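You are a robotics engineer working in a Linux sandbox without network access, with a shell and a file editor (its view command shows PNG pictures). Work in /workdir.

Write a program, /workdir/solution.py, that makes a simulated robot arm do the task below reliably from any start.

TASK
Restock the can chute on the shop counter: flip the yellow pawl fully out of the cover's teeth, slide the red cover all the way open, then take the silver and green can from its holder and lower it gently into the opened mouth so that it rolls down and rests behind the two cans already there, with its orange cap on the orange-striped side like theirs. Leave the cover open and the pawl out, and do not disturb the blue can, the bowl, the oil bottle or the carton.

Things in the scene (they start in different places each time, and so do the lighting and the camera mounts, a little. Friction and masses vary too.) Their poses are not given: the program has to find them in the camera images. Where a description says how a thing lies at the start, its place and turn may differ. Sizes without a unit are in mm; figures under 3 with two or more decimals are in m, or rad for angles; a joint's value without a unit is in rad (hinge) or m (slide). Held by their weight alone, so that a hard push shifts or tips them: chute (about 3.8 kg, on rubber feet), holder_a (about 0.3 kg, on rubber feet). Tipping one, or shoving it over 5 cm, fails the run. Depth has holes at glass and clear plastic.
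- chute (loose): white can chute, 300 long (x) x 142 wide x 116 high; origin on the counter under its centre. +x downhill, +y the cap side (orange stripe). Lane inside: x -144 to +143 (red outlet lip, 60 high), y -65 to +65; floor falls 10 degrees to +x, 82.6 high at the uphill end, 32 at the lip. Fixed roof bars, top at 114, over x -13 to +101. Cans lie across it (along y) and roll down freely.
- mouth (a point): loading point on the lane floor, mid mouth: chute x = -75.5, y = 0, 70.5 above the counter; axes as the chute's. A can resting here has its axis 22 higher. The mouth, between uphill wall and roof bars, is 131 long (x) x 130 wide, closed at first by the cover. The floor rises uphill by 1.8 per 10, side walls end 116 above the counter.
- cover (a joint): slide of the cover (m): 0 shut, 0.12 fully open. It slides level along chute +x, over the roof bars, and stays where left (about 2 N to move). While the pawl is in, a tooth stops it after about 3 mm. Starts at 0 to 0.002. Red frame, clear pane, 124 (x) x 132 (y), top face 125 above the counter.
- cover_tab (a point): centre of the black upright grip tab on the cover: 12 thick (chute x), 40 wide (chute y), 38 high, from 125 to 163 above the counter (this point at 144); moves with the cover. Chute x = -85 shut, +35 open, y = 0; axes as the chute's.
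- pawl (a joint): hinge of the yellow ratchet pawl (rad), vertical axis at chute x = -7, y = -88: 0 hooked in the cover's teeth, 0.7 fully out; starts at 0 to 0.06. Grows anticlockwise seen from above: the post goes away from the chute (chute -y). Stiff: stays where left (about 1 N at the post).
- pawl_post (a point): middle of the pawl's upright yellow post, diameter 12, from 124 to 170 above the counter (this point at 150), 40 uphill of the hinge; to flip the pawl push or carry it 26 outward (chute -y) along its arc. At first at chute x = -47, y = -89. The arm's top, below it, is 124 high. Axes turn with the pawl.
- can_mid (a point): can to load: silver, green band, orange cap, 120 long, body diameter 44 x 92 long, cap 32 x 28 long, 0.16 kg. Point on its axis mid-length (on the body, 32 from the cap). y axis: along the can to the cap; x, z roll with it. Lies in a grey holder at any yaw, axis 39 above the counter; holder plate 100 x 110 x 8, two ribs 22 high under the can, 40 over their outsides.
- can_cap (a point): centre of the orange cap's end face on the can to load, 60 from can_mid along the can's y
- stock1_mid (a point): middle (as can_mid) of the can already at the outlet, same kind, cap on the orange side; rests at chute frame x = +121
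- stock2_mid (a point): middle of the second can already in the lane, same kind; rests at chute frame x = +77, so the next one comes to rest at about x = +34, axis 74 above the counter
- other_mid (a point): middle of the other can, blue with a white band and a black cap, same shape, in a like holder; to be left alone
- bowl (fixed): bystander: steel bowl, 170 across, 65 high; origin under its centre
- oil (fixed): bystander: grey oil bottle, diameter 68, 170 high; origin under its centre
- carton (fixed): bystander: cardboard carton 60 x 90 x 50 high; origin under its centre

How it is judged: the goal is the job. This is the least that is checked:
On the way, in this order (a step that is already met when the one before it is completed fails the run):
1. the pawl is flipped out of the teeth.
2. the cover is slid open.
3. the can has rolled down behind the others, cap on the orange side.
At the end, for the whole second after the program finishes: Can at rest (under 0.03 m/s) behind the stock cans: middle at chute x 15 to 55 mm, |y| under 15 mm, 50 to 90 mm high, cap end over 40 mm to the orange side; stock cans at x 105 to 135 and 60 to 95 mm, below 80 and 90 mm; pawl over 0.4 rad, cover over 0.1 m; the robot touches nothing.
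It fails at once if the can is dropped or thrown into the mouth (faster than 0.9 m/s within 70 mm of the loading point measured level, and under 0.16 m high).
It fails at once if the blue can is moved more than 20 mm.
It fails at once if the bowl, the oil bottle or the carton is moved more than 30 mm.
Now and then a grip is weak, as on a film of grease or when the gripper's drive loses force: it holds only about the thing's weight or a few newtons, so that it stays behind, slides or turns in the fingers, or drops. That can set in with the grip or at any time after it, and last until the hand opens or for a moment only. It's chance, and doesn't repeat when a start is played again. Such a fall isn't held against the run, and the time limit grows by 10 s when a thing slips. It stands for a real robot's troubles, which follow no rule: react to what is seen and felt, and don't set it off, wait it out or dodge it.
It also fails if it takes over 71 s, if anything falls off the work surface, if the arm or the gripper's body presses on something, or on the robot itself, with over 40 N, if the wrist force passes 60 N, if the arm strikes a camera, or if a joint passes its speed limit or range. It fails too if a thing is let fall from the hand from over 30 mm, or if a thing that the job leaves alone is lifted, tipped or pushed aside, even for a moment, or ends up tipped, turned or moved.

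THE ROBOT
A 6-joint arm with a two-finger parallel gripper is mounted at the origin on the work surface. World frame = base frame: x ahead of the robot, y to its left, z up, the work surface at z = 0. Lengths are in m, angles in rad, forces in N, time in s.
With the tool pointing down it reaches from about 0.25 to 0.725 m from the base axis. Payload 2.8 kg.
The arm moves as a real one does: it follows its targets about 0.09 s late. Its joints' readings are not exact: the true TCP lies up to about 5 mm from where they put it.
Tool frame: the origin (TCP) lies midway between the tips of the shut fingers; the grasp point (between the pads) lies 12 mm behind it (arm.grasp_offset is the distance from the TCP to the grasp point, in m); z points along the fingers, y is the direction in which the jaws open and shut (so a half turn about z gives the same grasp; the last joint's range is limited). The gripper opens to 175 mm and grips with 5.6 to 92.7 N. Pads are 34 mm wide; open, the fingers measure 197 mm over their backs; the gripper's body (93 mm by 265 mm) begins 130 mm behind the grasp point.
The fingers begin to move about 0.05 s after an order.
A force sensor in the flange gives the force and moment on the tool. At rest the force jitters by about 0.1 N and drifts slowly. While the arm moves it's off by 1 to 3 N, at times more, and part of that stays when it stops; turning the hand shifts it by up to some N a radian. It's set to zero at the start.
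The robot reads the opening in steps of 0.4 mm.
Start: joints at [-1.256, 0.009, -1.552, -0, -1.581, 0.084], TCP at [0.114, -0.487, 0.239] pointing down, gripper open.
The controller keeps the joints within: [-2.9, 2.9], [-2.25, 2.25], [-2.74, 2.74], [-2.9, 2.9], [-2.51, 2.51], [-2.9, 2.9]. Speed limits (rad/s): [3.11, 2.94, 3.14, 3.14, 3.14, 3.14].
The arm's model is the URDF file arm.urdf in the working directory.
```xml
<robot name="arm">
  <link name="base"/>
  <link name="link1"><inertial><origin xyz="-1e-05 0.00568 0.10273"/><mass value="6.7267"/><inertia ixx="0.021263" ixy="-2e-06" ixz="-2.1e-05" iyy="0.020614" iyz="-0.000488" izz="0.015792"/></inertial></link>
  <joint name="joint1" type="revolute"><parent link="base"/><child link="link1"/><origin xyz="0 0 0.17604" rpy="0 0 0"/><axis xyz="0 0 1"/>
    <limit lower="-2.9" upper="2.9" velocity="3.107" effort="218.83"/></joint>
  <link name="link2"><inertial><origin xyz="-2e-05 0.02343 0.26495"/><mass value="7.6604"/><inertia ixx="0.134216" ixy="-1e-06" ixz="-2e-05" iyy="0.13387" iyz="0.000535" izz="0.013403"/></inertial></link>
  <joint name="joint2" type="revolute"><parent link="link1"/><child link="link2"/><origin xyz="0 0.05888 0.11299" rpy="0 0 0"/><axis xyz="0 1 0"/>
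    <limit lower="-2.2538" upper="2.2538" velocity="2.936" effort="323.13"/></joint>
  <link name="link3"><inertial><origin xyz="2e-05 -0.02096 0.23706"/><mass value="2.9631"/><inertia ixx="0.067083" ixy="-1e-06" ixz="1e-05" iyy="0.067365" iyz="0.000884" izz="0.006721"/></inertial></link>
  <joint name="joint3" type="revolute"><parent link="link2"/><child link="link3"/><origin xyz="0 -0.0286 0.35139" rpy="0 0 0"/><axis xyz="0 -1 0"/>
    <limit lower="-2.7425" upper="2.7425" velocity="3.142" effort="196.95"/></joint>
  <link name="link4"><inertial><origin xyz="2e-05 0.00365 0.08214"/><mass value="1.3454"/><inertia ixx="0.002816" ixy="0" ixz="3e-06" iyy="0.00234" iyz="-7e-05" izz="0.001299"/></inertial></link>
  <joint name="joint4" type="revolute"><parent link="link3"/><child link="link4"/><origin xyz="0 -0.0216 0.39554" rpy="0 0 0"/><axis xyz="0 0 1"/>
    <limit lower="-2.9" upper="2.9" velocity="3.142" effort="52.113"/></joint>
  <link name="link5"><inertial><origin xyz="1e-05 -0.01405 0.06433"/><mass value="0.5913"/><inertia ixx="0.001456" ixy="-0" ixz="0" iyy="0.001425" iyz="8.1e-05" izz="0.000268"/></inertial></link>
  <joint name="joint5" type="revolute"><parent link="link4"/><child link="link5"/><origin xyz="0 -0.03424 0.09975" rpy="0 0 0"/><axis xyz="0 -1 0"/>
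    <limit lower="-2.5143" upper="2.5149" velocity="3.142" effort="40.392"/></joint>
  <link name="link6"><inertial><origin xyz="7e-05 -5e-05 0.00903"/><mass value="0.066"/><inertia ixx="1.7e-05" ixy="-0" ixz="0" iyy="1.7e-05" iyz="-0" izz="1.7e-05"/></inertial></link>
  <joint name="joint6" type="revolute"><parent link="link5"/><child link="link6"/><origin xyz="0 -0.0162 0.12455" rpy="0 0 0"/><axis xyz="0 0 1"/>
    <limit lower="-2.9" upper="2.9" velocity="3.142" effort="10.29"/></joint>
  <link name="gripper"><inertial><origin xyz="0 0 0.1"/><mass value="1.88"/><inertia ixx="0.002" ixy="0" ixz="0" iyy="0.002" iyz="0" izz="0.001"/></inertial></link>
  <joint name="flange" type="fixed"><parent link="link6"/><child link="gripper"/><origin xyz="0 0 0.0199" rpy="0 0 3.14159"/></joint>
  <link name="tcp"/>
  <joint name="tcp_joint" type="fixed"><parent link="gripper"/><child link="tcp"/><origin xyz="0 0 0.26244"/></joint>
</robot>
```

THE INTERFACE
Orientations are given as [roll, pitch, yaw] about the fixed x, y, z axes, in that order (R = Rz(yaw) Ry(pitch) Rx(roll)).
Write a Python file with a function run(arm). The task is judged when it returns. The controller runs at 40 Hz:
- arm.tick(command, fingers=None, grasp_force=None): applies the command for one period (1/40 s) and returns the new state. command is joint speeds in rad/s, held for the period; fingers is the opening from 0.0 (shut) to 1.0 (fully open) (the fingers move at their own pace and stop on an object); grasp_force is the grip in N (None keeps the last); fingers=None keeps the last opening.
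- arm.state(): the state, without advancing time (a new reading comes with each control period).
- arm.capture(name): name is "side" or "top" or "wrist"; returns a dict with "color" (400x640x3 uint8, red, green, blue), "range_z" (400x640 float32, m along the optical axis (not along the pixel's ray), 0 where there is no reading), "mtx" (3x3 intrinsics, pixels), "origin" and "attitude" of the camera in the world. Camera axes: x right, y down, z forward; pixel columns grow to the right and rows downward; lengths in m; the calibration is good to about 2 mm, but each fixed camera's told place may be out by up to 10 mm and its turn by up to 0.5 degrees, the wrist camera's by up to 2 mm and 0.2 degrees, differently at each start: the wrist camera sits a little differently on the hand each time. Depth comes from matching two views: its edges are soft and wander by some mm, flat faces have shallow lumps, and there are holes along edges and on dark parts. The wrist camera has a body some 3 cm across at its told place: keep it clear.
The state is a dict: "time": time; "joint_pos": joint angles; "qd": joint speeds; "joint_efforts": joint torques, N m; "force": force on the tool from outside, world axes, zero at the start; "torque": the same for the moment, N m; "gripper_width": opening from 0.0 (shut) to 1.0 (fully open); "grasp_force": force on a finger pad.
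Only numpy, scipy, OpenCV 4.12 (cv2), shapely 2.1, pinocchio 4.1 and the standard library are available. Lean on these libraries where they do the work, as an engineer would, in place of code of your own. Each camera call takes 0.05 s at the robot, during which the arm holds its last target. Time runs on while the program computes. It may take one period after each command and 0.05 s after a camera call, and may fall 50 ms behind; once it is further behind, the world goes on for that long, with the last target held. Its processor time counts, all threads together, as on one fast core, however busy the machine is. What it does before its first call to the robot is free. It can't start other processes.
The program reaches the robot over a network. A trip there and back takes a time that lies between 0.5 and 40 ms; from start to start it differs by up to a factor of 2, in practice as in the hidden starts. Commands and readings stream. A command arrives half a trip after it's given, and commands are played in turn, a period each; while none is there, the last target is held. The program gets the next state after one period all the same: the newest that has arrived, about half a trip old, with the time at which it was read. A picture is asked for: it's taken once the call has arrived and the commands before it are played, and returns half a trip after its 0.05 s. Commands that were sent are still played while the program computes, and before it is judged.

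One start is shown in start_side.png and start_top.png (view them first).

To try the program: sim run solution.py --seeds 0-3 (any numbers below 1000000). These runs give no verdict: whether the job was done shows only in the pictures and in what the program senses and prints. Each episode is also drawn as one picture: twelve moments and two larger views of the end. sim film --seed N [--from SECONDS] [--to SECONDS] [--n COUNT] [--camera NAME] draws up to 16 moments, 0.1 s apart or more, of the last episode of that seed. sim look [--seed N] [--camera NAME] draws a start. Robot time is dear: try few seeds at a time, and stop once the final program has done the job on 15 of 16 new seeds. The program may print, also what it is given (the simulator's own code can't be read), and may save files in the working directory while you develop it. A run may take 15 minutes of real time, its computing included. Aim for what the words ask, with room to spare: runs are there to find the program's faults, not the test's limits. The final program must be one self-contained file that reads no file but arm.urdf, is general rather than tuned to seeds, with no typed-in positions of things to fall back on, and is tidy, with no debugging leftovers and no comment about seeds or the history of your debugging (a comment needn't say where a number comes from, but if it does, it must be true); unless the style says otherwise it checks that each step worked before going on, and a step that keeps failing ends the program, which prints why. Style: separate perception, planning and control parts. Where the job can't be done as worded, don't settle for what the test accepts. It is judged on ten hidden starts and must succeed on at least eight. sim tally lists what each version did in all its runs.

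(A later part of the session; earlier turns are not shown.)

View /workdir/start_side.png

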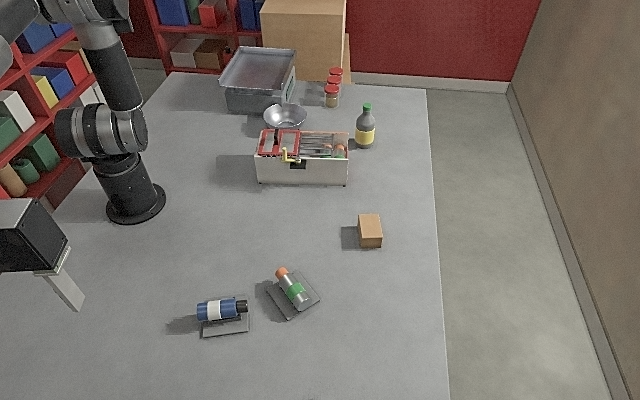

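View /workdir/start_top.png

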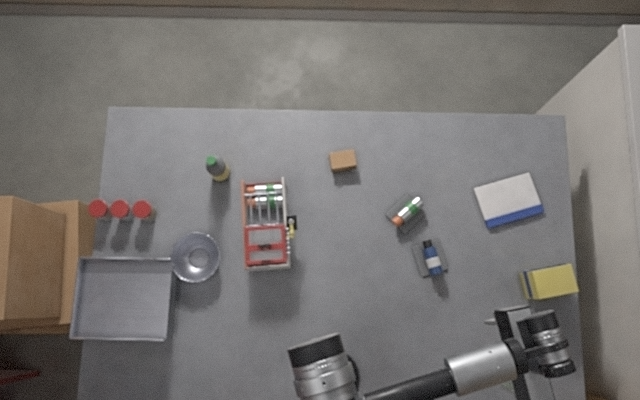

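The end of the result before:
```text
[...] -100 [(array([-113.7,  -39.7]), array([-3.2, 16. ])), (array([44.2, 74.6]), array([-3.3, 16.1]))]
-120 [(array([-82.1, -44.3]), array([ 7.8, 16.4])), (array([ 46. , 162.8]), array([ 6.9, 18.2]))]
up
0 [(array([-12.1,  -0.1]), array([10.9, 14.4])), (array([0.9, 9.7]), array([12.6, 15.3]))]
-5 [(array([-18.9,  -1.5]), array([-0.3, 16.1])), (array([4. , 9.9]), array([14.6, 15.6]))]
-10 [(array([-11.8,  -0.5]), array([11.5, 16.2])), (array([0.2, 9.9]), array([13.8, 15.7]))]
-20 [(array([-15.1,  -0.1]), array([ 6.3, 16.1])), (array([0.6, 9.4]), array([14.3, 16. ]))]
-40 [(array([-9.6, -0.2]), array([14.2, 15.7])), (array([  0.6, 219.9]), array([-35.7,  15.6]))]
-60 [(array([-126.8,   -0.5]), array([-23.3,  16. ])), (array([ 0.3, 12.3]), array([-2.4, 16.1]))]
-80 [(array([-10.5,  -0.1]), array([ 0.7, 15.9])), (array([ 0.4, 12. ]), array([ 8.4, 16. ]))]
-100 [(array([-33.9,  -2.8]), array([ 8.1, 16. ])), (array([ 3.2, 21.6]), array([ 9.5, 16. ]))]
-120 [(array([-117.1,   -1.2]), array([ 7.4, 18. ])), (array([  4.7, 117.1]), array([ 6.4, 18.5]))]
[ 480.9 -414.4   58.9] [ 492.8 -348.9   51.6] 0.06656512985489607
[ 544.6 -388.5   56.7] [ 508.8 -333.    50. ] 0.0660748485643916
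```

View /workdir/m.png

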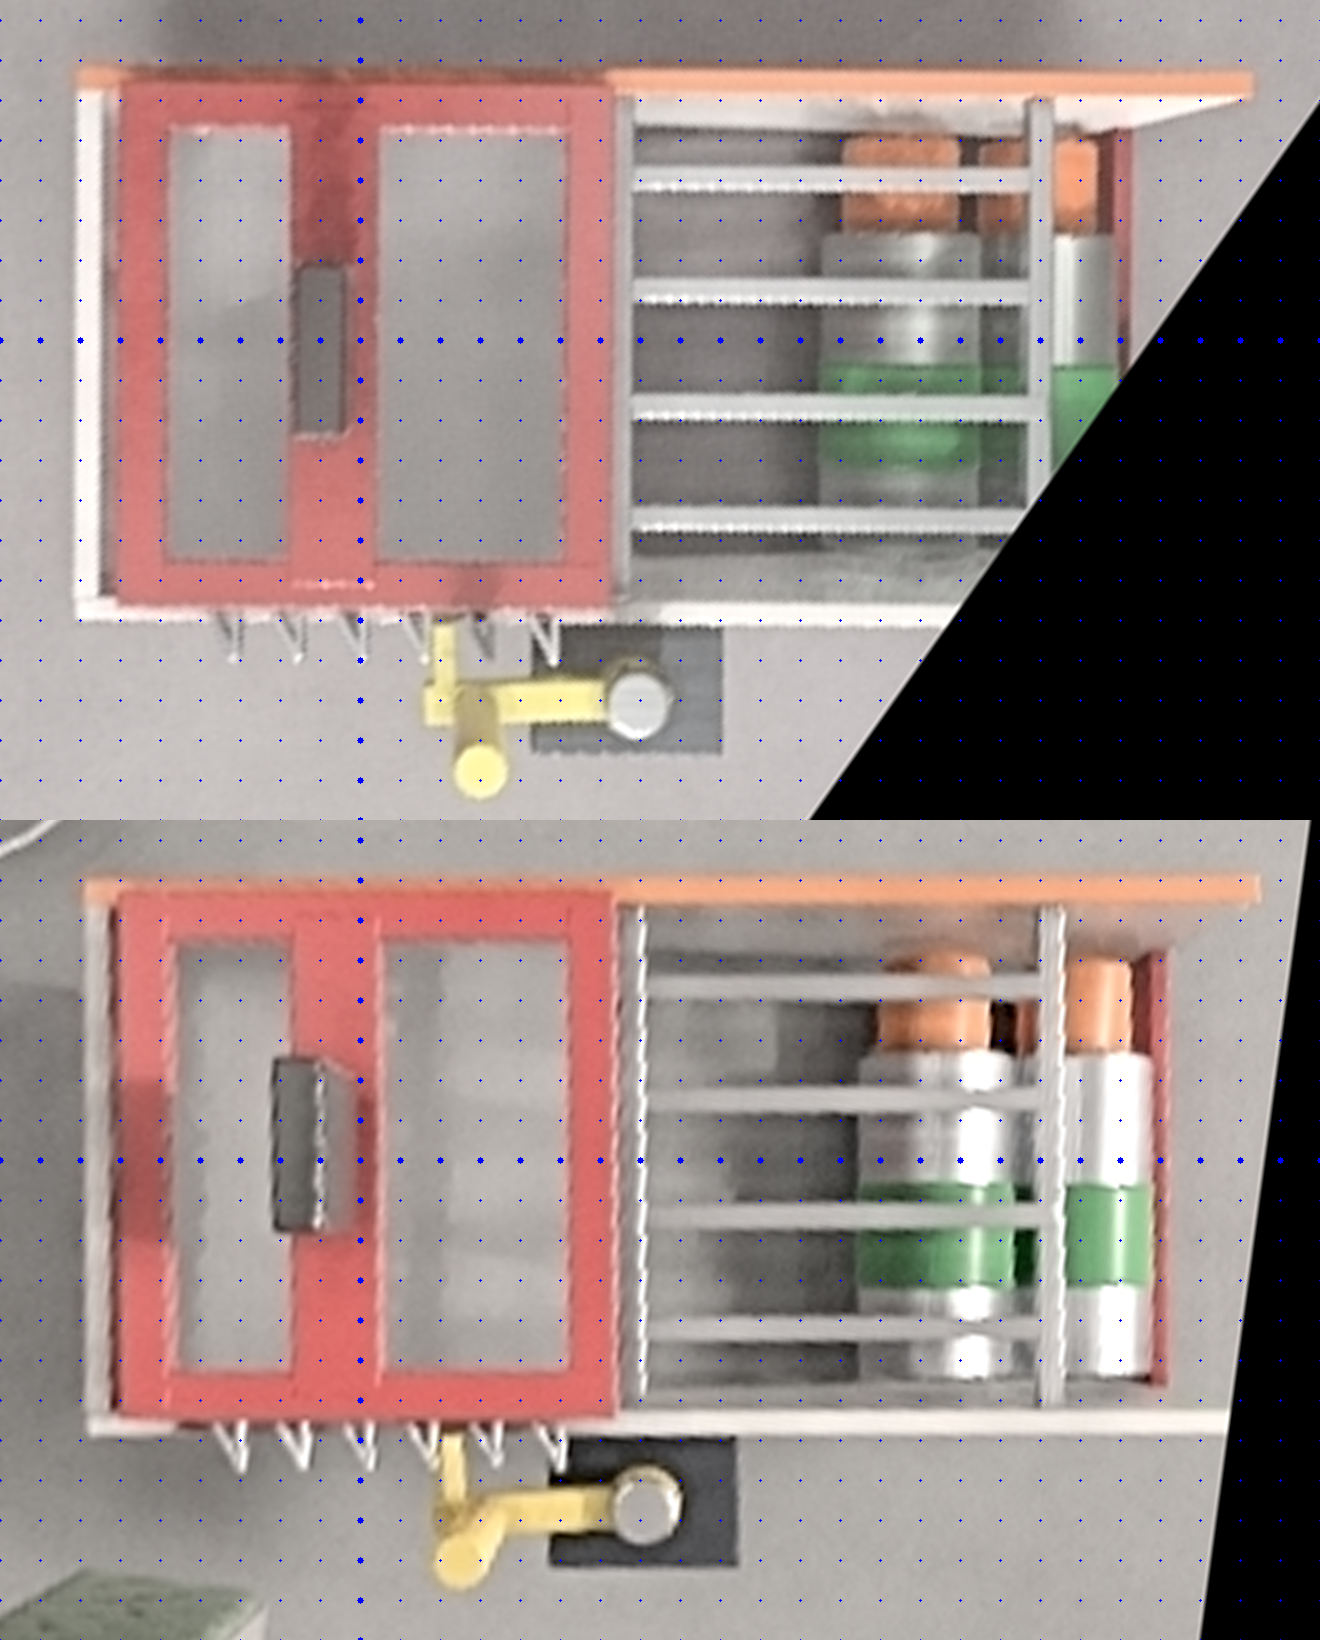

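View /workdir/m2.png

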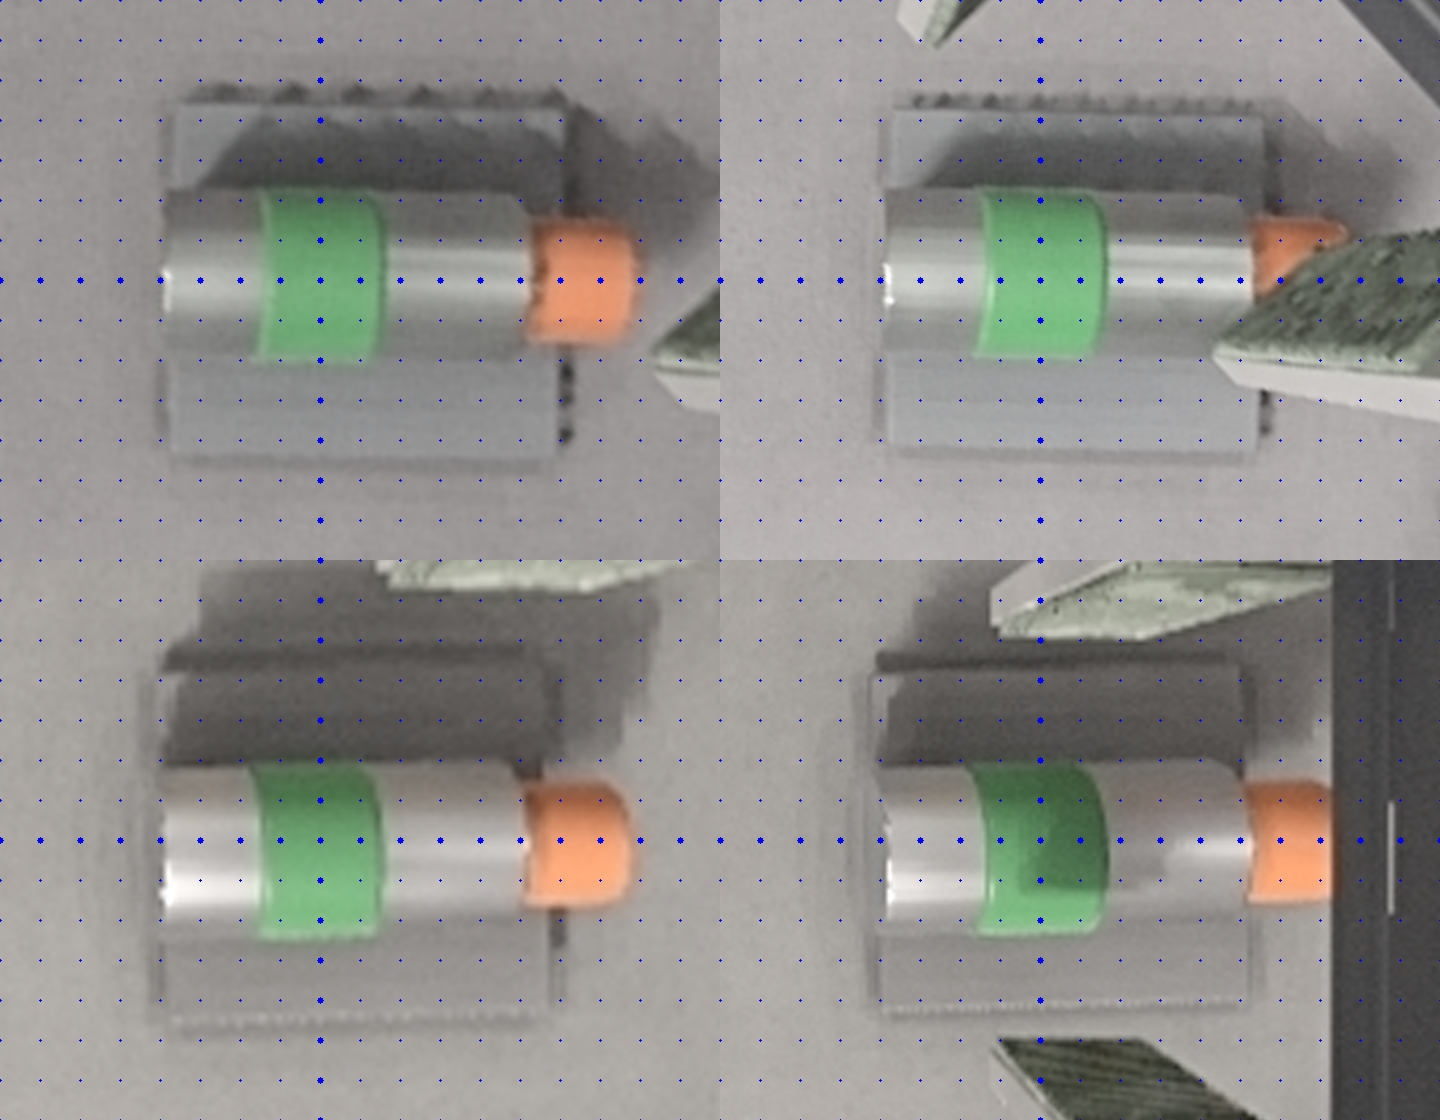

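```bash
cd /workdir; cat > solution.py <<'E'
"""Restock the can chute: flip the pawl out, slide the cover open, load the can.

Perception turns pictures into poses, planning turns poses into grasps and
trajectories, control plays them on the arm, and the task strings the steps
together and checks each one.  Units are m, rad, N and s.

A hand pose is [x, y, z, yaw, pitch] of the TCP.  At zero pitch the fingers
point down, and yaw is the heading of the tool's x axis (the camera's side).
"""
from collections import deque
from dataclasses import dataclass

import cv2
import numpy as np
import pinocchio as pin
import shapely
from scipy import ndimage, optimize

DT = 1 / 40
UP = np.array([0.0, 0.0, 1.0])

# Arm and gripper.
JOINT_RANGE = np.array([2.9, 2.25, 2.74, 2.9, 2.51, 2.9]) - 0.05
JOINT_SPEED = 2.2
WRIST_TURN = 2.7                # largest hand yaw, measured from the arm's heading
REACH = (0.25, 0.725)
JAW_SPAN = 0.175
FINGER_HALF_WIDTH = 0.017
FINGER_THICKNESS = 0.011
FINGER_LENGTH = 0.12
BODY_START = 0.14               # behind the TCP
BODY_HALF_SIZE = (0.047, 0.133)

# Chute, in its own frame.
CHUTE_SIZE = (0.300, 0.142)
LANE_HALF_WIDTH = 0.065
WALL_TOP = 0.116
ROOF_START = -0.013
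STRIPE_Y = 0.068
COVER_SHUT_X = -0.077           # centre of the cover
COVER_TOP = 0.125
COVER_TRAVEL = 0.120
COVER_BARS = (0.056, 0.060)     # centre lines of the red frame, from its centre
TAB_SHUT_X = -0.085
TAB_HALF_THICKNESS = 0.006
PAWL_HINGE = np.array([-0.007, -0.088])
PAWL_ARM = np.array([-0.040, -0.001])
PAWL_OUT = 0.7
POST_RADIUS = 0.006
POST_TOP = 0.170
LOADING_POINT = np.array([-0.0755, 0.0, 0.0928])    # middle of a can lying in the mouth
RESTING_POINT = np.array([0.034, 0.0, 0.074])       # the same behind the stock

# Can; places along its axis run from its middle towards the cap.
CAN_RADIUS = 0.022
CAP_RADIUS = 0.016
CAN_HALF_LENGTH = 0.060
CAP_START = 0.032
BAND_AT = -0.020
BALANCE_AT = -0.008

# How the job is done.
TRAVEL_HEIGHT = 0.22
PUSH_HEIGHT = 0.137
CARRY_HEIGHT = 0.160            # of the can's axis
GRIP_FORCE = 40.0
TRIES = 3
LOAD_TRIES = 6


class Failure(Exception):
    """The job cannot be carried on."""


class Slip(Exception):
    """The can is not, or no longer, properly held."""


def unit(v):
    return v / np.linalg.norm(v, axis=-1, keepdims=True)


def heading(v):
    return np.arctan2(v[1], v[0])


def wrap(angle, period=2 * np.pi):
    return (angle + period / 2) % period - period / 2


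def to_local(frame, points):
    return (points - frame.translation) @ frame.rotation


def to_world(frame, points):
    return np.asarray(points) @ frame.rotation.T + frame.translation


def level_frame(position, yaw):
    return pin.SE3(pin.rpy.rpyToMatrix(0.0, 0.0, float(yaw)), np.array(position, float))


def hand_frame(pose):
    return pin.SE3(pin.rpy.rpyToMatrix(np.pi, float(pose[4]), float(pose[3])),
                   np.array(pose[:3], float))


def hand_pose(position, yaw, pitch=0.0):
    """Hand pose whose yaw is the turn nearest to the arm's heading."""
    return np.r_[position, heading(position) + wrap(yaw - heading(position)), pitch]


def at_height(pose, z):
    return np.r_[pose[:2], z, pose[3:]]


def post_position(angle):
    c, s = np.cos(angle), np.sin(angle)
    return PAWL_HINGE + np.array([[c, -s], [s, c]]) @ PAWL_ARM


@dataclass
class Chute:
    frame: pin.SE3
    slide: float = 0.0

    @property
    def yaw(self):
        return heading(self.frame.rotation[:, 0])

    def point(self, x, y, z):
        return to_world(self.frame, [x, y, z])

    def hand(self, x, y, z):
        """Hand pose at a point of the chute's frame, camera on the downhill side."""
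        return hand_pose(self.point(x, y, z), self.yaw)

    def can(self, x, y, z):
        """A can lying across the lane with its cap on the orange side."""
        return Can(self.point(x, y, z), self.frame.rotation[:, 1].copy())


@dataclass
class Can:
    mid: np.ndarray
    axis: np.ndarray

    def point(self, along):
        return self.mid + along * self.axis

    def seen_from(self, frame):
        return Can(to_local(frame, self.mid), self.axis @ frame.rotation)

    def split(self, points):
        """Place along the axis, and offset from the axis, of each point."""
        along = (points - self.mid) @ self.axis
        return along, points - self.mid - along[:, None] * self.axis


# =============================================================== Perception

HUES = {"red": (168, 184), "orange": (6, 17), "green": (48, 85)}


class View:
    """One colour and depth picture, with a world point for each pixel."""

    def __init__(self, shot, shift=0.0):
        self.matrix = np.asarray(shot["mtx"])
        self.camera = pin.SE3(pin.rpy.rpyToMatrix(np.asarray(shot["attitude"], float)),
                              np.asarray(shot["origin"], float) + shift)
        self.depth = shot["range_z"]
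        rows, columns = np.indices(self.depth.shape, dtype=np.float32)
        depth = np.where(self.depth > 0, self.depth, np.float32("nan"))
        unproject = (self.camera.rotation @ np.linalg.inv(self.matrix)).astype(np.float32)
        self.points = cv2.transform(np.dstack([columns * depth, rows * depth, depth]),
                                    np.c_[unproject, self.camera.translation])

        # The grey counter sets the white balance.
        counter = np.abs(self.points[::4, ::4, 2]) < 0.025
        self.counter_z = np.median(self.points[::4, ::4, 2][counter])
        grey = np.median(shot["color"][::4, ::4][counter], axis=0)
        balanced = cv2.transform(shot["color"], np.diag(grey.min() / grey))
        self.hsv = cv2.cvtColor(balanced, cv2.COLOR_RGB2HSV)

    def colour(self, name, saturation=60):
        low, high = HUES[name]
        hue, strength, value = cv2.split(self.hsv)
        in_range = ((hue >= low) & (hue <= high)) | (hue < max(high - 179, 0))
        return in_range & (strength > saturation) & (value > 25)

    def sample(self, image, points):
        """Values of an image at the pixels where world points appear."""
        u, v, w = (to_local(self.camera, points) @ self.matrix.T).T
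        return ndimage.map_coordinates(image, [v / w, u / w], order=1, output=float)

    def hide_hand(self, tool, opening):
        """Drop the points that belong to the gripper or to its blurred edges."""
        x, y, z = np.moveaxis(to_local(tool, self.points), -1, 0)
        outside = np.abs(y) - opening / 2
        fingers = ((z < 0.003) & (np.abs(x) < FINGER_HALF_WIDTH + 0.003)
                   & (outside > -0.003) & (outside < FINGER_THICKNESS + 0.003))
        body = (z < 0.01 - FINGER_LENGTH) & (np.abs(x) < BODY_HALF_SIZE[0] + 0.01)
        hand = cv2.dilate((fingers | body).astype(np.uint8), np.ones((5, 5), np.uint8))
        self.points[hand > 0] = np.nan

    def solid_points(self):
        """The points that do not lie on a depth edge."""
        step = cv2.morphologyEx(self.depth, cv2.MORPH_GRADIENT, np.ones((3, 3), np.uint8))
        return self.points[(step < 0.025 * self.depth) & np.isfinite(self.points[..., 2])]

    def behind(self, points, distance):
        """Points moved further along their lines of sight."""
        return points + distance * unit(points - self.camera.translation)


def blobs(mask, min_pixels):
    """Masks of the connected patches, largest first."""
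    count, labels, stats, _ = cv2.connectedComponentsWithStats(mask.astype(np.uint8))
    areas = stats[:, cv2.CC_STAT_AREA]
    return [labels == i for i in sorted(range(1, count), key=lambda i: -areas[i])
            if areas[i] >= min_pixels]


def bounding_rectangle(points):
    """Centre, (long, short) sides and heading of the long side, seen from above."""
    centre, sides, angle = cv2.minAreaRect(np.float32(points[:, :2] * 1000))
    angle = np.radians(angle) + (np.pi / 2 if sides[0] < sides[1] else 0.0)
    return np.array(centre) / 1000, np.sort(sides)[::-1] / 1000, angle


def wrist_camera_error(view, tool, opening):
    """Where the open fingers appear, less where they are, in the tool frame."""
    x, y, z = to_local(tool, view.points.reshape(-1, 3)).T
    outside = np.abs(y) - opening / 2
    fingers = (z > -0.07) & (z < -0.015) & (np.abs(x) < 0.025) & (np.abs(outside) < 0.015)
    pads = fingers & (np.abs(x) < 0.01) & (outside < 0.005)
    edges = fingers & (x > 0.011) & (np.abs(outside - FINGER_THICKNESS / 2) < 0.002)
    if min((pads & (y > 0)).sum(), (pads & (y < 0)).sum(), edges.sum()) < 20:
        return np.zeros(3)
    middle = (np.median(y[pads & (y > 0)]) + np.median(y[pads & (y < 0)])) / 2
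    return np.clip([np.median(x[edges]) - FINGER_HALF_WIDTH, middle, 0.0], -0.003, 0.003)


def find_chute(view):
    """Rough pose of the shut chute: a raised patch of its size, red at one end."""
    height = view.points[..., 2] - view.counter_z
    raised = ((height > 0.05) & (height < 0.18)
              & (np.hypot(view.points[..., 0], view.points[..., 1]) < REACH[1] + 0.15))
    red = raised & (height > 0.10) & view.colour("red", 40)
    joined = cv2.morphologyEx(raised.astype(np.uint8), cv2.MORPH_CLOSE, np.ones((3, 3), np.uint8))
    for blob in blobs(joined, 500):
        if (blob & red).sum() < 40:
            continue
        centre, sides, yaw = bounding_rectangle(view.points[blob & raised & (height > 0.08)])
        if np.abs(sides - CHUTE_SIZE).max() < 0.07:
            downhill = heading(centre - view.points[blob & red][:, :2].mean(axis=0))
            return Chute(level_frame([*centre, 0.0], downhill + wrap(yaw - downhill, np.pi)))
    return None


def cover_points(view, chute):
    """The red points at the cover's height over the chute."""
    points = view.points[view.colour("red", 45)]
    offset = np.abs(to_local(chute.frame, points) - COVER_TOP * UP)
    points = points[(offset < [0.19, 0.12, 0.009]).all(axis=1)]
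    if len(points) < 300:
        raise Failure("the wrist camera does not see the cover")
    return points


def fit_cover(view, centre, yaw):
    """Frame of the cover's top that lays the centre lines of its bars on the red."""
    ends, sides = COVER_BARS
    outline = shapely.box(-ends, -sides, ends, sides).exterior.segmentize(0.003)
    model = np.array([(x, y, -0.002) for x, y in outline.coords
                      if abs(x) < ends - 0.012 or abs(y) < sides - 0.012])
    red = view.colour("red", 45).astype(np.float32)

    def frame(p):
        return level_frame(centre + [p[0] / 1000, p[1] / 1000, 0.0], yaw + p[2] / 100)

    def misfit(p, image, points):
        return 1.5 - view.sample(image, to_world(frame(p), points))

    p = np.zeros(3)
    for blur in (6.0, 3.5):
        p = optimize.minimize(lambda *a: np.sum(misfit(*a) ** 2), p, method="Powell",
                              args=(cv2.GaussianBlur(red, (0, 0), blur), model),
                              options={"xtol": 1e-2, "ftol": 1e-5}).x
        model = model[view.sample(red, to_world(frame(p), model)) > 0.5]
        if len(model) < 30:
            raise Failure("the red patch does not match the cover's frame")
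    return frame(p)


def chute_under(cover, slide):
    offset = np.array([-COVER_SHUT_X - slide, 0.0, -COVER_TOP])
    return Chute(cover * pin.SE3(np.eye(3), offset), slide)


def measure_chute(view, guess):
    """Pose of the chute and slide of its cover, from a view of the whole chute."""
    points = cover_points(view, guess)
    centre, _, yaw = bounding_rectangle(points)
    cover = fit_cover(view, np.r_[centre, np.median(points[:, 2])],
                      guess.yaw + wrap(yaw - guess.yaw, np.pi / 2))

    # The orange stripe runs the chute's full length.  It is too thin for depth,
    # so it is followed in the colour picture.
    x = np.arange(-0.23, 0.26, 0.0005)
    orange = view.colour("orange", 50).astype(np.float32)
    lines = [np.c_[x, np.tile([STRIPE_Y + dy, WALL_TOP - COVER_TOP], (len(x), 1))]
             for dy in (-0.0015, 0.0, 0.0015)]
    seen = np.max([view.sample(orange, to_world(cover, line)) for line in lines], axis=0) > 0.5
    stripe = x[ndimage.binary_opening(seen, np.ones(8))]
    if len(stripe) < 100:
        raise Failure("the wrist camera does not see the orange stripe")
    whole = abs(np.ptp(stripe) - CHUTE_SIZE[0]) < 0.006
    middle = (stripe[0] + stripe[-1]) / 2 if whole else stripe[-1] - CHUTE_SIZE[0] / 2
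    return chute_under(cover, -middle - COVER_SHUT_X)


def track_chute(view, chute):
    """Refresh a known chute pose from a view that shows part of the cover."""
    centre = chute.point(COVER_SHUT_X + chute.slide, 0.0, COVER_TOP)
    centre[2] = np.median(cover_points(view, chute)[:, 2])
    return chute_under(fit_cover(view, centre, chute.yaw), chute.slide)


def measure_pawl(view, chute):
    """Angle of the pawl, from the top of its post."""
    points = to_local(chute.frame, view.points[view.points[..., 2] > COVER_TOP])
    arm = points[:, :2] - PAWL_HINGE
    top = ((np.abs(points[:, 2] - POST_TOP) < 0.008)
           & (np.linalg.norm(points[:, :2] - post_position(PAWL_OUT / 2), axis=1) < 0.03))
    if top.sum() < 15:
        raise Failure("the wrist camera does not see the pawl's post")
    return wrap(heading(np.median(arm[top], axis=0)) - heading(PAWL_ARM))


def find_bands(view, chute):
    """Centres of the green bands of cans that are not under the chute's roof."""
    green = view.colour("green")
    points = view.points[green]
    x, y, z = (to_local(chute.frame, points) - view.counter_z * UP).T
    over_chute = (np.abs(x) < CHUTE_SIZE[0] / 2 + 0.02) & (np.abs(y) < LANE_HALF_WIDTH)
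    near_chute = (np.abs(x) < CHUTE_SIZE[0] / 2 + 0.03) & (np.abs(y) < 0.11)
    stocked = over_chute & (x > ROOF_START) & (z < COVER_TOP)
    green[green] = (~stocked & (z > 0.0) & (z < np.where(near_chute, 0.19, 0.11))
                    & (np.hypot(points[:, 0], points[:, 1]) < REACH[1] + 0.2))
    centres = []
    for blob in blobs(green, 15):
        area = np.sum((view.depth[blob] / view.matrix[0, 0]) ** 2)
        if 2e-4 < area < 3e-3:
            centres.append(view.behind(np.median(view.points[blob], axis=0), 0.85 * CAN_RADIUS))
    return centres


def fit_can(view, can):
    """Refine a can's pose: axis from the body's depth, place along it from the band."""
    near = np.linalg.norm(view.points - np.float32(can.mid), axis=-1) < 0.09
    points, green = view.points[near].astype(float), view.colour("green")[near]
    to_camera = unit(view.camera.translation - points)

    def moved(p):
        across = np.linalg.svd(can.axis[None])[2][1:]
        return Can(can.mid + p[:2] @ across, unit(can.axis + 20 * p[2:] @ across))

    def misfit(p, surface):
        return np.linalg.norm(moved(p).split(surface)[1], axis=1) - CAN_RADIUS

    for tolerance in (0.014, 0.006, 0.003):
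        along, offset = can.split(points)
        on_side = ((np.abs(np.linalg.norm(offset, axis=1) - CAN_RADIUS) < tolerance)
                   & (np.sum(unit(offset) * to_camera, axis=1) > 0.45))
        body = on_side & (along > 0.006 - CAN_HALF_LENGTH) & (along < CAP_START - 0.006)
        if body.sum() < 150 or (on_side & green).sum() < 40:
            return None
        band = np.percentile(along[on_side & green], [3, 97]).mean()
        can = Can(can.point(band - BAND_AT), can.axis)
        surface = points[body][::1 + body.sum() // 800]
        can = moved(optimize.least_squares(misfit, np.zeros(4), args=(surface,), loss="soft_l1",
                                           f_scale=0.001, x_scale=0.001, max_nfev=20).x)
    return can


def measure_can(view, band):
    """Pose of the can whose band is centred near a point, or None."""
    distance = np.linalg.norm(view.points - np.float32(band), axis=-1)
    near = distance < 0.085
    orange = view.colour("orange")
    caps = view.points[orange & near & (distance > 0.05)]
    if len(caps) < 20:
        return None
    points, orange = view.points[near][::3], orange[near][::3]

    def support(can):
        along, offset = can.split(points)
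        in_cap = along > CAP_START
        gap = np.linalg.norm(offset, axis=1) - np.where(in_cap, CAP_RADIUS, CAN_RADIUS)
        return np.sum((np.abs(gap) < 0.004) & (np.abs(along) < CAN_HALF_LENGTH)
                      & (orange == in_cap))

    axes = unit(view.behind(caps[::1 + len(caps) // 60], 0.85 * CAP_RADIUS) - band)
    return fit_can(view, max((Can(band - BAND_AT * axis, axis) for axis in axes), key=support))


def can_is_stocked(view, chute):
    """Whether a third band and cap show through the open cover's pane."""
    def share(name, along, radius):
        turn, y = np.meshgrid(np.linspace(-1.2, 1.2, 25), along + np.linspace(-0.008, 0.008, 5))
        patch = np.c_[radius * np.sin(turn.ravel()), y.ravel(), radius * np.cos(turn.ravel())]
        return view.sample(view.colour(name, 20).astype(np.float32),
                           to_world(chute.frame, patch + RESTING_POINT)).mean()

    return share("green", BAND_AT, CAN_RADIUS) > 0.15


# ================================================================= Planning

class Kinematics:
    def __init__(self):
        self.model = pin.buildModelFromUrdf("arm.urdf")
        self.data = self.model.createData()
        self.tcp = self.model.getFrameId("tcp")

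    def forward(self, joints):
        pin.framesForwardKinematics(self.model, self.data, joints)
        return self.data.oMf[self.tcp].copy()

    def pose(self, joints):
        tool = self.forward(joints)
        ahead = tool.rotation[:, 0]
        return hand_pose(tool.translation, heading(ahead), -np.arcsin(ahead[2]))

    def inverse(self, pose, joints):
        """Joint angles for a hand pose, on the same branch as the given ones."""
        goal = hand_frame(pose)
        for _ in range(50):
            error = pin.log6(self.forward(joints).actInv(goal)).vector
            if np.linalg.norm(error) < 1e-5 and (np.abs(joints) < JOINT_RANGE).all():
                return joints
            jacobian = pin.computeFrameJacobian(self.model, self.data, joints, self.tcp)
            joints = joints + np.linalg.solve(jacobian.T @ jacobian + 1e-6 * np.eye(6),
                                              jacobian.T @ error)
        raise Failure(f"the hand cannot reach {np.round(pose[:3], 3)}")


def plan_motion(kinematics, joints, waypoints, speed, ramp):
    """Joint targets, one a period, along straight legs with rounded corners.

    speed is one value or one for each leg; ramp is the time taken to change speed.
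    """
    poses = np.array([kinematics.pose(joints), *waypoints])
    legs = np.diff(poses, axis=0)
    durations = np.maximum(np.linalg.norm(legs[:, :3], axis=1) / speed,
                           np.abs(legs[:, 3:] / [1.7, 0.8]).max(axis=1))
    window = np.hanning(round(ramp / DT) + 2)[1:-1]
    while True:
        knots = np.r_[0.0, np.cumsum(durations)]
        times = np.arange(-len(window) + 1, knots[-1] / DT + len(window)) * DT
        path = np.transpose([np.convolve(np.interp(times, knots, column), window / window.sum(),
                                         "valid") for column in poses.T])
        targets = [joints]
        for pose in path:
            targets.append(kinematics.inverse(pose, targets[-1]))
        excess = np.abs(np.diff(targets, axis=0)).max() / (JOINT_SPEED * DT)
        if excess <= 1.0:
            return targets[1:]
        if knots[-1] > 15.0:
            raise Failure("the path runs through a singularity")
        durations = durations * excess * 1.05


def round_the_base(start, goal):
    """Waypoints from start to goal that do not cut in towards the robot's base."""
    if shapely.LineString([start[:2], goal[:2]]).distance(shapely.Point(0, 0)) > REACH[0]:
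        return [goal]
    middle = (start + goal) / 2
    angle = (heading(start) + heading(goal)) / 2
    radius = (np.hypot(*start[:2]) + np.hypot(*goal[:2])) / 2
    middle[:2] = radius * np.cos(angle), radius * np.sin(angle)
    return [middle, goal]


def plan_travel(start, goal):
    """Waypoints for the empty hand: up, across above everything, and down."""
    above = at_height(start, max(start[2], TRAVEL_HEIGHT))
    return [above, *round_the_base(above, at_height(goal, max(goal[2], TRAVEL_HEIGHT))), goal]


def plan_look(point):
    """Hand pose from which the wrist camera sees a point clear of the fingers."""
    radius = np.clip(np.hypot(*point[:2]) - 0.04, REACH[0] + 0.03, REACH[1] - 0.05)
    return hand_pose(np.r_[radius * unit(point[:2]), TRAVEL_HEIGHT], heading(point))


def plan_placing(held, goal):
    """Hand pose that brings a can, held so in the tool frame, to a level goal."""
    lengthwise = abs(held.axis[1]) > 0.7
    pitch = 0.0 if lengthwise else np.arctan(-held.axis[2] / held.axis[0])
    yaw = heading(goal.axis) - heading(hand_frame([0, 0, 0, 0, pitch]).rotation @ held.axis)
    return hand_pose(goal.mid - hand_frame([0, 0, 0, yaw, pitch]).rotation @ held.mid, yaw, pitch)


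@dataclass
class Grasp:
    pose: np.ndarray
    width: float
    opening: float

    @property
    def by_the_ends(self):
        return self.width > CAN_HALF_LENGTH


def hand_is_clear(grasp, obstacles):
    """Whether the open hand can come down to a grasp without meeting obstacle points."""
    x, y, z = to_local(hand_frame(grasp.pose), obstacles).T
    x, y = np.abs(x), np.abs(y)
    fingers = ((z < 0.002) & (x < FINGER_HALF_WIDTH + 0.004) & (y > grasp.width / 2)
               & (y < grasp.opening / 2 + FINGER_THICKNESS + 0.004))
    body = ((z < 0.012 - BODY_START) & (x < BODY_HALF_SIZE[0] + 0.012)
            & (y < BODY_HALF_SIZE[1] + 0.012))
    return np.sum(fingers | body) < 8


def plan_grasp(can, obstacles, mouth, holder, grasp_offset):
    """Grasp across the can's body or, with no room beside it, by its ends.

    Of the two ways round, it takes the one that turns the wrist least on the way
    to the mouth or, for a grasp by the ends, to the holder.
    """
    if abs(can.axis[2]) > 0.65:
        raise Failure("the can stands on end, and cannot be gripped for loading")
    along, offset = can.split(obstacles)
    obstacles = obstacles[(np.abs(along) > CAN_HALF_LENGTH + 0.004)
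                          | (np.linalg.norm(offset, axis=1) > CAN_RADIUS + 0.004)]

    def candidate(turn, gap, depth):
        by_ends = abs(np.cos(turn)) < 0.5
        pose = hand_pose(can.point(0.0 if by_ends else BALANCE_AT), heading(can.axis) + turn,
                         -np.cos(turn) * np.arcsin(can.axis[2]))
        pose[:3] = to_world(hand_frame(pose), [0.0, 0.0, depth])
        width = 2 * (CAN_HALF_LENGTH if by_ends else CAN_RADIUS)
        return Grasp(pose, width, width + 2 * gap)

    def wrist_travel(grasp):
        placing = plan_placing(can.seen_from(hand_frame(grasp.pose)),
                               holder if grasp.by_the_ends else mouth)
        turns = [pose[3] - heading(pose) for pose in (grasp.pose, placing)]
        return np.ptp(turns) if np.abs(turns).max() < WRIST_TURN else np.inf

    for turn in (0.0, np.pi / 2):
        for gap, depth in ((0.015, grasp_offset), (0.006, grasp_offset), (0.005, 0.007)):
            for grasp in sorted((candidate(turn + flip, gap, depth) for flip in (0.0, np.pi)),
                                key=wrist_travel):
                if np.isfinite(wrist_travel(grasp)) and hand_is_clear(grasp, obstacles):
                    return grasp
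    raise Failure("there is no room for the fingers round the can")


def plan_carry(start, goal, obstacles):
    """Waypoints for the held can: above everything, and round things where that is short."""
    chord = goal[:2] - start[:2]
    aside = np.array([-np.sin(heading(chord)), np.cos(heading(chord))])
    things = shapely.points(obstacles[:, :2])

    def route(detour):
        via = (start + goal) / 2
        via[:2] += detour * aside
        line = shapely.LineString([start[:2], via[:2], goal[:2]])
        gaps = shapely.distance(line, things)
        inside = min(REACH[0] + 0.04, np.hypot(*start[:2]), np.hypot(*goal[:2]))
        beyond = (max(inside - line.distance(shapely.Point(0, 0)), 0.0)
                  + max(np.hypot(*via[:2]) - REACH[1] + 0.05, 0.0))
        cost = line.length - 3 * gaps.min(initial=0.09) + 100 * beyond
        height = max(goal[2], obstacles[gaps < 0.085, 2].max(initial=0.0) + 0.04)
        return cost, via, height

    _, via, height = min(map(route, np.linspace(-0.16, 0.16, 9)), key=lambda r: r[0])
    return [at_height(pose, height) for pose in (start, via, goal)] + [goal]


def chute_obstacles(chute):
    """Points along the top of the chute's walls, its tab and the pawl's post."""
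    length, width = np.array(CHUTE_SIZE) / 2
    tab = TAB_SHUT_X + chute.slide
    parts = [(shapely.box(-length, -width, length, width), WALL_TOP),
             (shapely.box(tab - TAB_HALF_THICKNESS, -0.02, tab + TAB_HALF_THICKNESS, 0.02), 0.163),
             (shapely.Point(post_position(PAWL_OUT)).buffer(POST_RADIUS), POST_TOP)]
    return to_world(chute.frame, [(x, y, z) for shape, z in parts
                                  for x, y in shape.exterior.segmentize(0.002).coords])


def bystander_points(view, chute, band):
    """A thinned cloud of what stands on the counter besides the chute and the can."""
    points = view.solid_points() - view.counter_z * UP
    radius = np.hypot(points[:, 0], points[:, 1])
    points = points[(points[:, 2] > 0.03) & (points[:, 2] < 0.2)
                    & (radius > REACH[0] - 0.05) & (radius < REACH[1] + 0.15)]
    off_chute = (np.abs(to_local(chute.frame, points)[:, :2]) > [0.175, 0.13]).any(axis=1)
    points = points[off_chute & (np.linalg.norm(points[:, :2] - band[:2], axis=1) > 0.095)]
    return np.unique(np.round(points / 0.008), axis=0) * 0.008


# ================================================================== Control

class Robot:
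    """Streams joint targets to the arm, works the gripper and takes the pictures."""

    def __init__(self, arm):
        self.kinematics = Kinematics()
        self.arm = arm
        self.state = arm.state()
        self.target = np.array(self.state["joint_pos"], float)
        self.forces = deque([self.state["force"]], maxlen=4)
        self.held_width = None
        self.camera_error = wrist_camera_error(View(arm.capture("wrist")), self.tool, self.opening)

    @property
    def pose(self):
        """The commanded hand pose."""
        return self.kinematics.pose(self.target)

    @property
    def tool(self):
        """The measured tool frame."""
        return self.kinematics.forward(np.asarray(self.state["joint_pos"], float))

    @property
    def opening(self):
        return self.state["gripper_width"] * JAW_SPAN

    def tick(self, target, **gripper):
        self.state = self.arm.tick((target - self.target) / DT, **gripper)
        self.target = target
        self.forces.append(self.state["force"])

    def wait(self, seconds):
        for _ in range(round(seconds / DT)):
            self.tick(self.target)

    def look(self, camera="wrist"):
        if camera != "wrist":
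            return View(self.arm.capture(camera))
        self.wait(0.2)
        view = View(self.arm.capture(camera), -self.tool.rotation @ self.camera_error)
        view.hide_hand(self.tool, self.opening)
        return view

    def move(self, *waypoints, speed=0.35, ramp=0.45, limit=None, along=None):
        """Follow waypoints; return False if a force over the limit cut the move short.

        Only the force against the direction `along` counts, if that is given.
        Raises Slip if the fingers close on nothing while they should hold the can.
        """
        rest = np.mean(self.forces, axis=0)
        for target in plan_motion(self.kinematics, self.target, waypoints, speed, ramp):
            step = target - self.target
            self.tick(target)
            if self.held_width and self.opening < self.held_width - 0.008:
                for share in np.linspace(0.9, 0.0, 8):
                    self.tick(self.target + share * step)
                raise Slip("the can slipped out of the fingers")
            force = (self.forces[-1] + self.forces[-2]) / 2 - rest
            if limit and (np.linalg.norm(force) if along is None else -force @ along) > limit:
                # The target runs ahead of the arm: take that lead back.
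                for _ in range(4):
                    self.tick(self.target - step)
                return False
        return True

    def travel(self, goal):
        self.move(*plan_travel(self.pose, goal), speed=0.45, ramp=0.5)

    def feel(self, direction, distance, limit, speed=0.01):
        """Creep along a direction until something resists; return whether it did."""
        self.wait(0.2)
        return not self.move(self.pose + np.r_[distance * direction, 0.0, 0.0], speed=speed,
                             ramp=0.1, limit=limit, along=direction)

    def set_fingers(self, opening):
        self.held_width = None
        self.tick(self.target, fingers=opening / JAW_SPAN, grasp_force=GRIP_FORCE)

    def ease_fingers(self, opening, speed=0.06):
        steps = 2 + int(abs(opening - self.opening) / (speed * DT))
        for width in np.linspace(self.opening, opening, steps)[1:]:
            self.set_fingers(width)

    def grip(self, width):
        """Close gently on a thing of a known width; raise Slip if no firm grip is felt."""
        self.ease_fingers(width - 0.004)
        self.set_fingers(0.0)
        self.wait(0.3)
        if abs(self.opening - width) > 0.005 or self.state["grasp_force"] < GRIP_FORCE / 3:
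            raise Slip(f"poor grip ({self.opening * 1000:.0f} mm, "
                       f"{self.state['grasp_force']:.0f} N)")
        self.held_width = width

    def release(self):
        self.ease_fingers(min(self.opening + 0.012, JAW_SPAN), speed=0.03)
        self.wait(0.2)


# ===================================================================== Task

class Restocking:
    """The job, step by step."""

    def __init__(self, arm):
        self.robot = Robot(arm)
        self.grasp_offset = arm.grasp_offset
        self.chute = None
        self.pawl = None
        self.band = None            # where the can to load was last seen
        self.holder = None          # pose of the can in its holder
        self.bystanders = None

    def say(self, text):
        print(f"{self.robot.state['time']:5.1f} s  {text}")

    def do(self):
        self.find_things()
        self.robot.set_fingers(0.0)
        self.inspect_chute()
        self.flip_pawl()
        self.open_cover()
        self.load_can()
        if not (self.pawl_is_out() and self.cover_is_open()):
            self.robot.set_fingers(0.0)
            self.flip_pawl()
            self.open_cover()

    def find_things(self):
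        views = [self.robot.look("top"), self.robot.look("side")]
        self.chute = find_chute(views[0]) or find_chute(views[1])
        if self.chute is None:
            raise Failure("neither fixed camera shows the chute")
        bands = find_bands(views[0], self.chute) or find_bands(views[1], self.chute)
        if not bands:
            raise Failure("neither fixed camera shows the can")
        self.band = bands[0]
        self.bystanders = bystander_points(views[0], self.chute, self.band)

    def inspect_chute(self):
        """Measure the chute, the cover and the pawl from above the mouth."""
        self.robot.travel(self.chute.hand(-0.12, 0.0, TRAVEL_HEIGHT))
        view = self.robot.look()
        self.chute = measure_chute(view, self.chute)
        self.pawl = measure_pawl(view, self.chute)
        self.say(f"pawl at {self.pawl:.2f} rad, cover at {self.chute.slide * 1000:.0f} mm")
        return view

    def pawl_is_out(self):
        return self.pawl > PAWL_OUT - 0.09

    def cover_is_open(self):
        return self.chute.slide > COVER_TRAVEL - 0.005

    def push_to_stop(self, start, stop, speed):
        """Push with the shut fingers between two chute (x, y) until the end stop is felt."""
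        robot = self.robot
        start, stop = self.chute.hand(*start, PUSH_HEIGHT), self.chute.hand(*stop, PUSH_HEIGHT)
        direction = unit(stop - start)
        robot.move(at_height(start, POST_TOP + 0.02))
        robot.wait(0.15)
        if robot.move(start, speed=0.08, ramp=0.25, limit=8.0, along=-UP):
            if robot.move(stop - 0.004 * direction, speed=speed, ramp=0.25, limit=9.0,
                          along=direction[:3]):
                robot.feel(direction[:3], 0.010, limit=3.5)
            robot.move(robot.pose - 0.008 * direction, speed=0.06, ramp=0.2)

    def flip_pawl(self):
        for _ in range(TRIES):
            if self.pawl_is_out():
                return
            post, out = post_position(self.pawl), post_position(PAWL_OUT)
            x, standoff = (post[0] + out[0]) / 2, POST_RADIUS + FINGER_THICKNESS
            self.push_to_stop((x, post[1] + standoff + 0.01), (x, out[1] + standoff), 0.04)
            self.inspect_chute()
        if not self.pawl_is_out():
            raise Failure("the pawl does not come fully out")

    def open_cover(self):
        touching = TAB_SHUT_X - TAB_HALF_THICKNESS - FINGER_HALF_WIDTH
        for _ in range(TRIES):
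            if self.cover_is_open():
                return
            self.push_to_stop((touching + self.chute.slide - 0.01, 0.0),
                              (touching + COVER_TRAVEL, 0.0), 0.07)
            self.inspect_chute()
        if not self.cover_is_open():
            raise Failure("the cover does not open fully")

    def load_can(self):
        for _ in range(LOAD_TRIES):
            found = self.locate_can()
            if found:
                try:
                    self.transfer(*found)
                except Slip as slip:
                    self.say(f"{slip}; trying again")
                    self.band = self.robot.pose[:3]
                    self.robot.release()
                    continue
            if can_is_stocked(self.inspect_chute(), self.chute):
                return
            if not found:
                raise Failure("the can is lost from sight")
            self.say("the can has not arrived behind the others")
            self.band = self.chute.point(*LOADING_POINT)
        raise Failure(f"the can is not loaded after {LOAD_TRIES} tries")

    def locate_can(self):
        """The can, at rest, and the wrist view it was measured in; None if it is not seen."""
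        robot, last, misses = self.robot, None, 0
        for _ in range(25):
            pose = plan_look(self.band)
            if misses or np.linalg.norm((pose - robot.pose)[:3]) > 0.03:
                robot.travel(pose + [0.0, 0.0, 0.0, (0.0, 1.2, -1.2)[misses], 0.0])
            view = robot.look()
            bands = sorted(find_bands(view, self.chute), key=lambda b: np.linalg.norm(b - self.band))
            can = next(filter(None, (measure_can(view, band) for band in bands)), None)
            if can is None:
                bands = (bands or find_bands(robot.look("side"), self.chute)
                         or find_bands(robot.look("top"), self.chute))
                misses += 1
                if not bands or misses == TRIES:
                    return None
                self.band = bands[0]
                continue
            self.band, misses = can.point(BAND_AT), 0
            if self.holder is None:
                self.holder = last = Can(can.mid, unit(can.axis * [1.0, 1.0, 0.0]))
            if last and np.linalg.norm(can.mid - last.mid) < 0.0015:
                return can, view
            last = can
        raise Failure("the can does not come to rest")

    def transfer(self, can, view):
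        """Pick the can up and lay it in the mouth; raises Slip if it has to be taken anew."""
        robot = self.robot
        fixtures = np.vstack([self.bystanders, chute_obstacles(self.chute)])
        seen = view.solid_points()
        seen = seen[np.linalg.norm(seen[:, :2] - can.mid[:2], axis=1) < 0.2]
        grasp = plan_grasp(can, np.vstack([seen, fixtures[fixtures[:, 2] > 0.1]]),
                           self.chute.can(*LOADING_POINT), self.holder, self.grasp_offset)
        held = self.pick(can, grasp)
        if grasp.by_the_ends:
            self.put_back(held, fixtures)
            raise Slip("the can could only be taken by its ends")

        # The way in passes uphill of the pawl's post.
        gate, inside, above = (plan_placing(held, self.chute.can(x, y, CARRY_HEIGHT)) for x, y in
                               ((-0.12, -0.19), (-0.10, -0.05), LOADING_POINT[:2]))
        robot.move(*plan_carry(robot.pose, gate, fixtures), inside, above, speed=0.25, ramp=0.5)
        for _ in range(TRIES):
            view = robot.look()
            self.chute = track_chute(view, self.chute)
            held = self.measure_held(view, held)
            if abs(held.axis[2]) > 0.3:
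                break
            if self.lower(held, self.chute.can(*LOADING_POINT)):
                robot.release()
                robot.move(at_height(robot.pose, CARRY_HEIGHT), speed=0.08, ramp=0.3)
                return
            self.say("the can met something on its way into the mouth")
            robot.move(at_height(robot.pose, above[2]), speed=0.1)
        robot.move(at_height(robot.pose, TRAVEL_HEIGHT + 0.03), speed=0.2)
        self.put_back(held, fixtures)
        raise Slip("the can does not go into the mouth as it is held")

    def pick(self, can, grasp):
        """Grip and lift the can; return its pose in the tool frame."""
        robot = self.robot
        robot.set_fingers(grasp.opening)
        robot.travel(at_height(grasp.pose, grasp.pose[2] + 0.055))
        robot.wait(0.25)
        if not robot.move(grasp.pose, speed=0.07, ramp=0.3, limit=7.0, along=-UP):
            raise Slip("the fingers met something on their way down")
        robot.grip(grasp.width)
        held = can.seen_from(hand_frame(grasp.pose))
        robot.move(at_height(grasp.pose, grasp.pose[2] + 0.025), speed=0.1, ramp=0.3)
        if grasp.by_the_ends:
            return held
        lifted = self.measure_held(robot.look(), held)
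        sunk = (lifted.point(BALANCE_AT) - held.point(BALANCE_AT))[2]
        if sunk > 0.005 or abs(lifted.axis[2]) > 0.12:
            robot.feel(-UP, 0.025, limit=3.0, speed=0.025)
            raise Slip("the can moved in the fingers")
        return lifted

    def measure_held(self, view, held):
        """Pose of the can in the tool frame, given roughly; the pads centre and align it."""
        tool = self.robot.tool
        can = fit_can(view, held.seen_from(tool.inverse()))
        if can is None:
            self.robot.feel(-UP, self.robot.pose[2] - 0.012, limit=3.0, speed=0.04)
            raise Slip("the can is not where the fingers took it")
        can = can.seen_from(tool)
        return Can(can.mid * [1.0, 0.0, 1.0], unit(can.axis * [1.0, 0.0, 1.0]))

    def lower(self, held, goal):
        """Lower the held can until it is felt to rest; return whether that is at the goal."""
        robot = self.robot
        pose = plan_placing(held, goal)
        robot.move(at_height(pose, robot.pose[2]), speed=0.05, ramp=0.15)
        if not robot.move(at_height(pose, pose[2] + 0.005), speed=0.05, ramp=0.3, limit=5.0,
                          along=-UP):
            return False
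        robot.feel(-UP, 0.010, limit=2.0, speed=0.012)
        return True

    def put_back(self, held, fixtures):
        """Lay the held can in its holder, to be taken anew."""
        above = at_height(plan_placing(held, self.holder), 0.11)
        self.robot.move(*plan_carry(self.robot.pose, above, fixtures), speed=0.25, ramp=0.5)
        self.robot.wait(0.2)
        self.lower(held, self.holder)


def run(arm):
    job = Restocking(arm)
    try:
        job.do()
        job.say("done: the can rests behind the others, the cover is open, the pawl is out")
    except Failure as failure:
        job.say(f"giving up: {failure}")
E
cat > harness.py <<'E'

# ---------------- development harness (appended to a copy of solution.py)
import pickle as _pk, traceback as _tb
np.set_printoptions(suppress=True, precision=1, linewidth=200)
_run = run
class _Proxy:
    def __init__(s, arm): s.a=arm; s.grasp_offset=arm.grasp_offset; s.log=[]; s.shots=[]; s.last=None
    def state(s): s.last=s.a.state(); return s.last
    def tick(s,c,**k):
        k=_inject(s,k)
        s.last=s.a.tick(c,**k); s.log.append((np.array(c),k,s.last)); return s.last
    def capture(s,n):
        c=s.a.capture(n); s.shots.append((n,s.last,c)); return c
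def _inject(s,k): return k
def _wrap(name,fmt,owner=None):
    f=getattr(owner,name) if owner else globals()[name]
    def g(*a,**k):
        r=f(*a,**k); print('         .',name,fmt(r,a) if r is not None else None); return r
    setattr(owner,name,g) if owner else globals().__setitem__(name,g)
_c=lambda r,a:f'{r.frame.translation*1e3} {np.degrees(r.yaw):.2f} slide {r.slide*1e3:.1f}'
for _n in('find_chute','measure_chute','track_chute'): _wrap(_n,_c)
_wrap('wrist_camera_error',lambda r,a:r*1e3)
_wrap('measure_can',lambda r,a:f'{r.mid*1e3} yaw {np.degrees(heading(r.axis)):.1f} tilt {np.degrees(r.axis[2]):.1f}')
_wrap('measure_held',lambda r,a:f'{r.mid*1e3} {r.axis*100}',Restocking)
_wrap('plan_grasp',lambda r,a:f'{r.width} {r.opening:.3f} {np.degrees(r.pose[3:])}')
_f=Robot.feel
def _feel(s,*a,**k):
    p=s.pose; r=_f(s,*a,**k); print('         . feel',r,'%.1f mm'%(np.linalg.norm((s.pose-p)[:3])*1e3),'t=%.1f'%s.state['time']); return r
Robot.feel=_feel
def run(arm):
    p=_Proxy(arm)
    try: _run(p)
    except Exception: print(_tb.format_exc())
    tag='%05d'%(int(abs(p.shots[1][2]['origin'][0])*1e7)%100000)
    print('log',tag); _pk.dump((p.log,p.shots),open(f'data/r{tag}.pkl','wb'))
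E
cat solution.py harness.py > dev.py; time sim run dev.py --seeds 1-2
```

```text
seed 1: ran (3.78 s)
  peaks (forces smoothed over 0.04 s; joint_speed as a share of its limit): {'wrist_N': 3.17, 'joint_speed': 0.44}
  printed:
             . wrist_camera_error [-1.  -1.4  0. ]
             . find_chute [536.2 138.8   0. ] 18.91 slide 0.0
             . measure_chute [494.6 128.3   0.1] 18.98 slide 54.5
      2.4 s  giving up: the wrist camera does not see the pawl's post
    log 75906
seed 2: ran (9.53 s)
  peaks (forces smoothed over 0.04 s; joint_speed as a share of its limit): {'wrist_N': 4.08, 'joint_speed': 0.53}
  printed:
             . wrist_camera_error [-1.3  0.2  0. ]
             . find_chute [496.7 198.6   0. ] -13.91 slide 0.0
             . measure_chute [460.6 223.3  -1.6] -13.02 slide 31.5
      2.6 s  pawl at 0.25 rad, cover at 31 mm
             . feel False 10.0 mm t=6.6
             . measure_chute [419.3 232.9  -1.6] -12.91 slide 73.5
      8.1 s  giving up: the wrist camera does not see the pawl's post
    log 23639
seed 1 drawn, picture: /workdir/pics/film_5_1.png
seed 2 drawn, picture: /workdir/pics/film_5_2.png
2 run

real	0m8.687s
user	0m0.030s
sys	0m0.005s
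```

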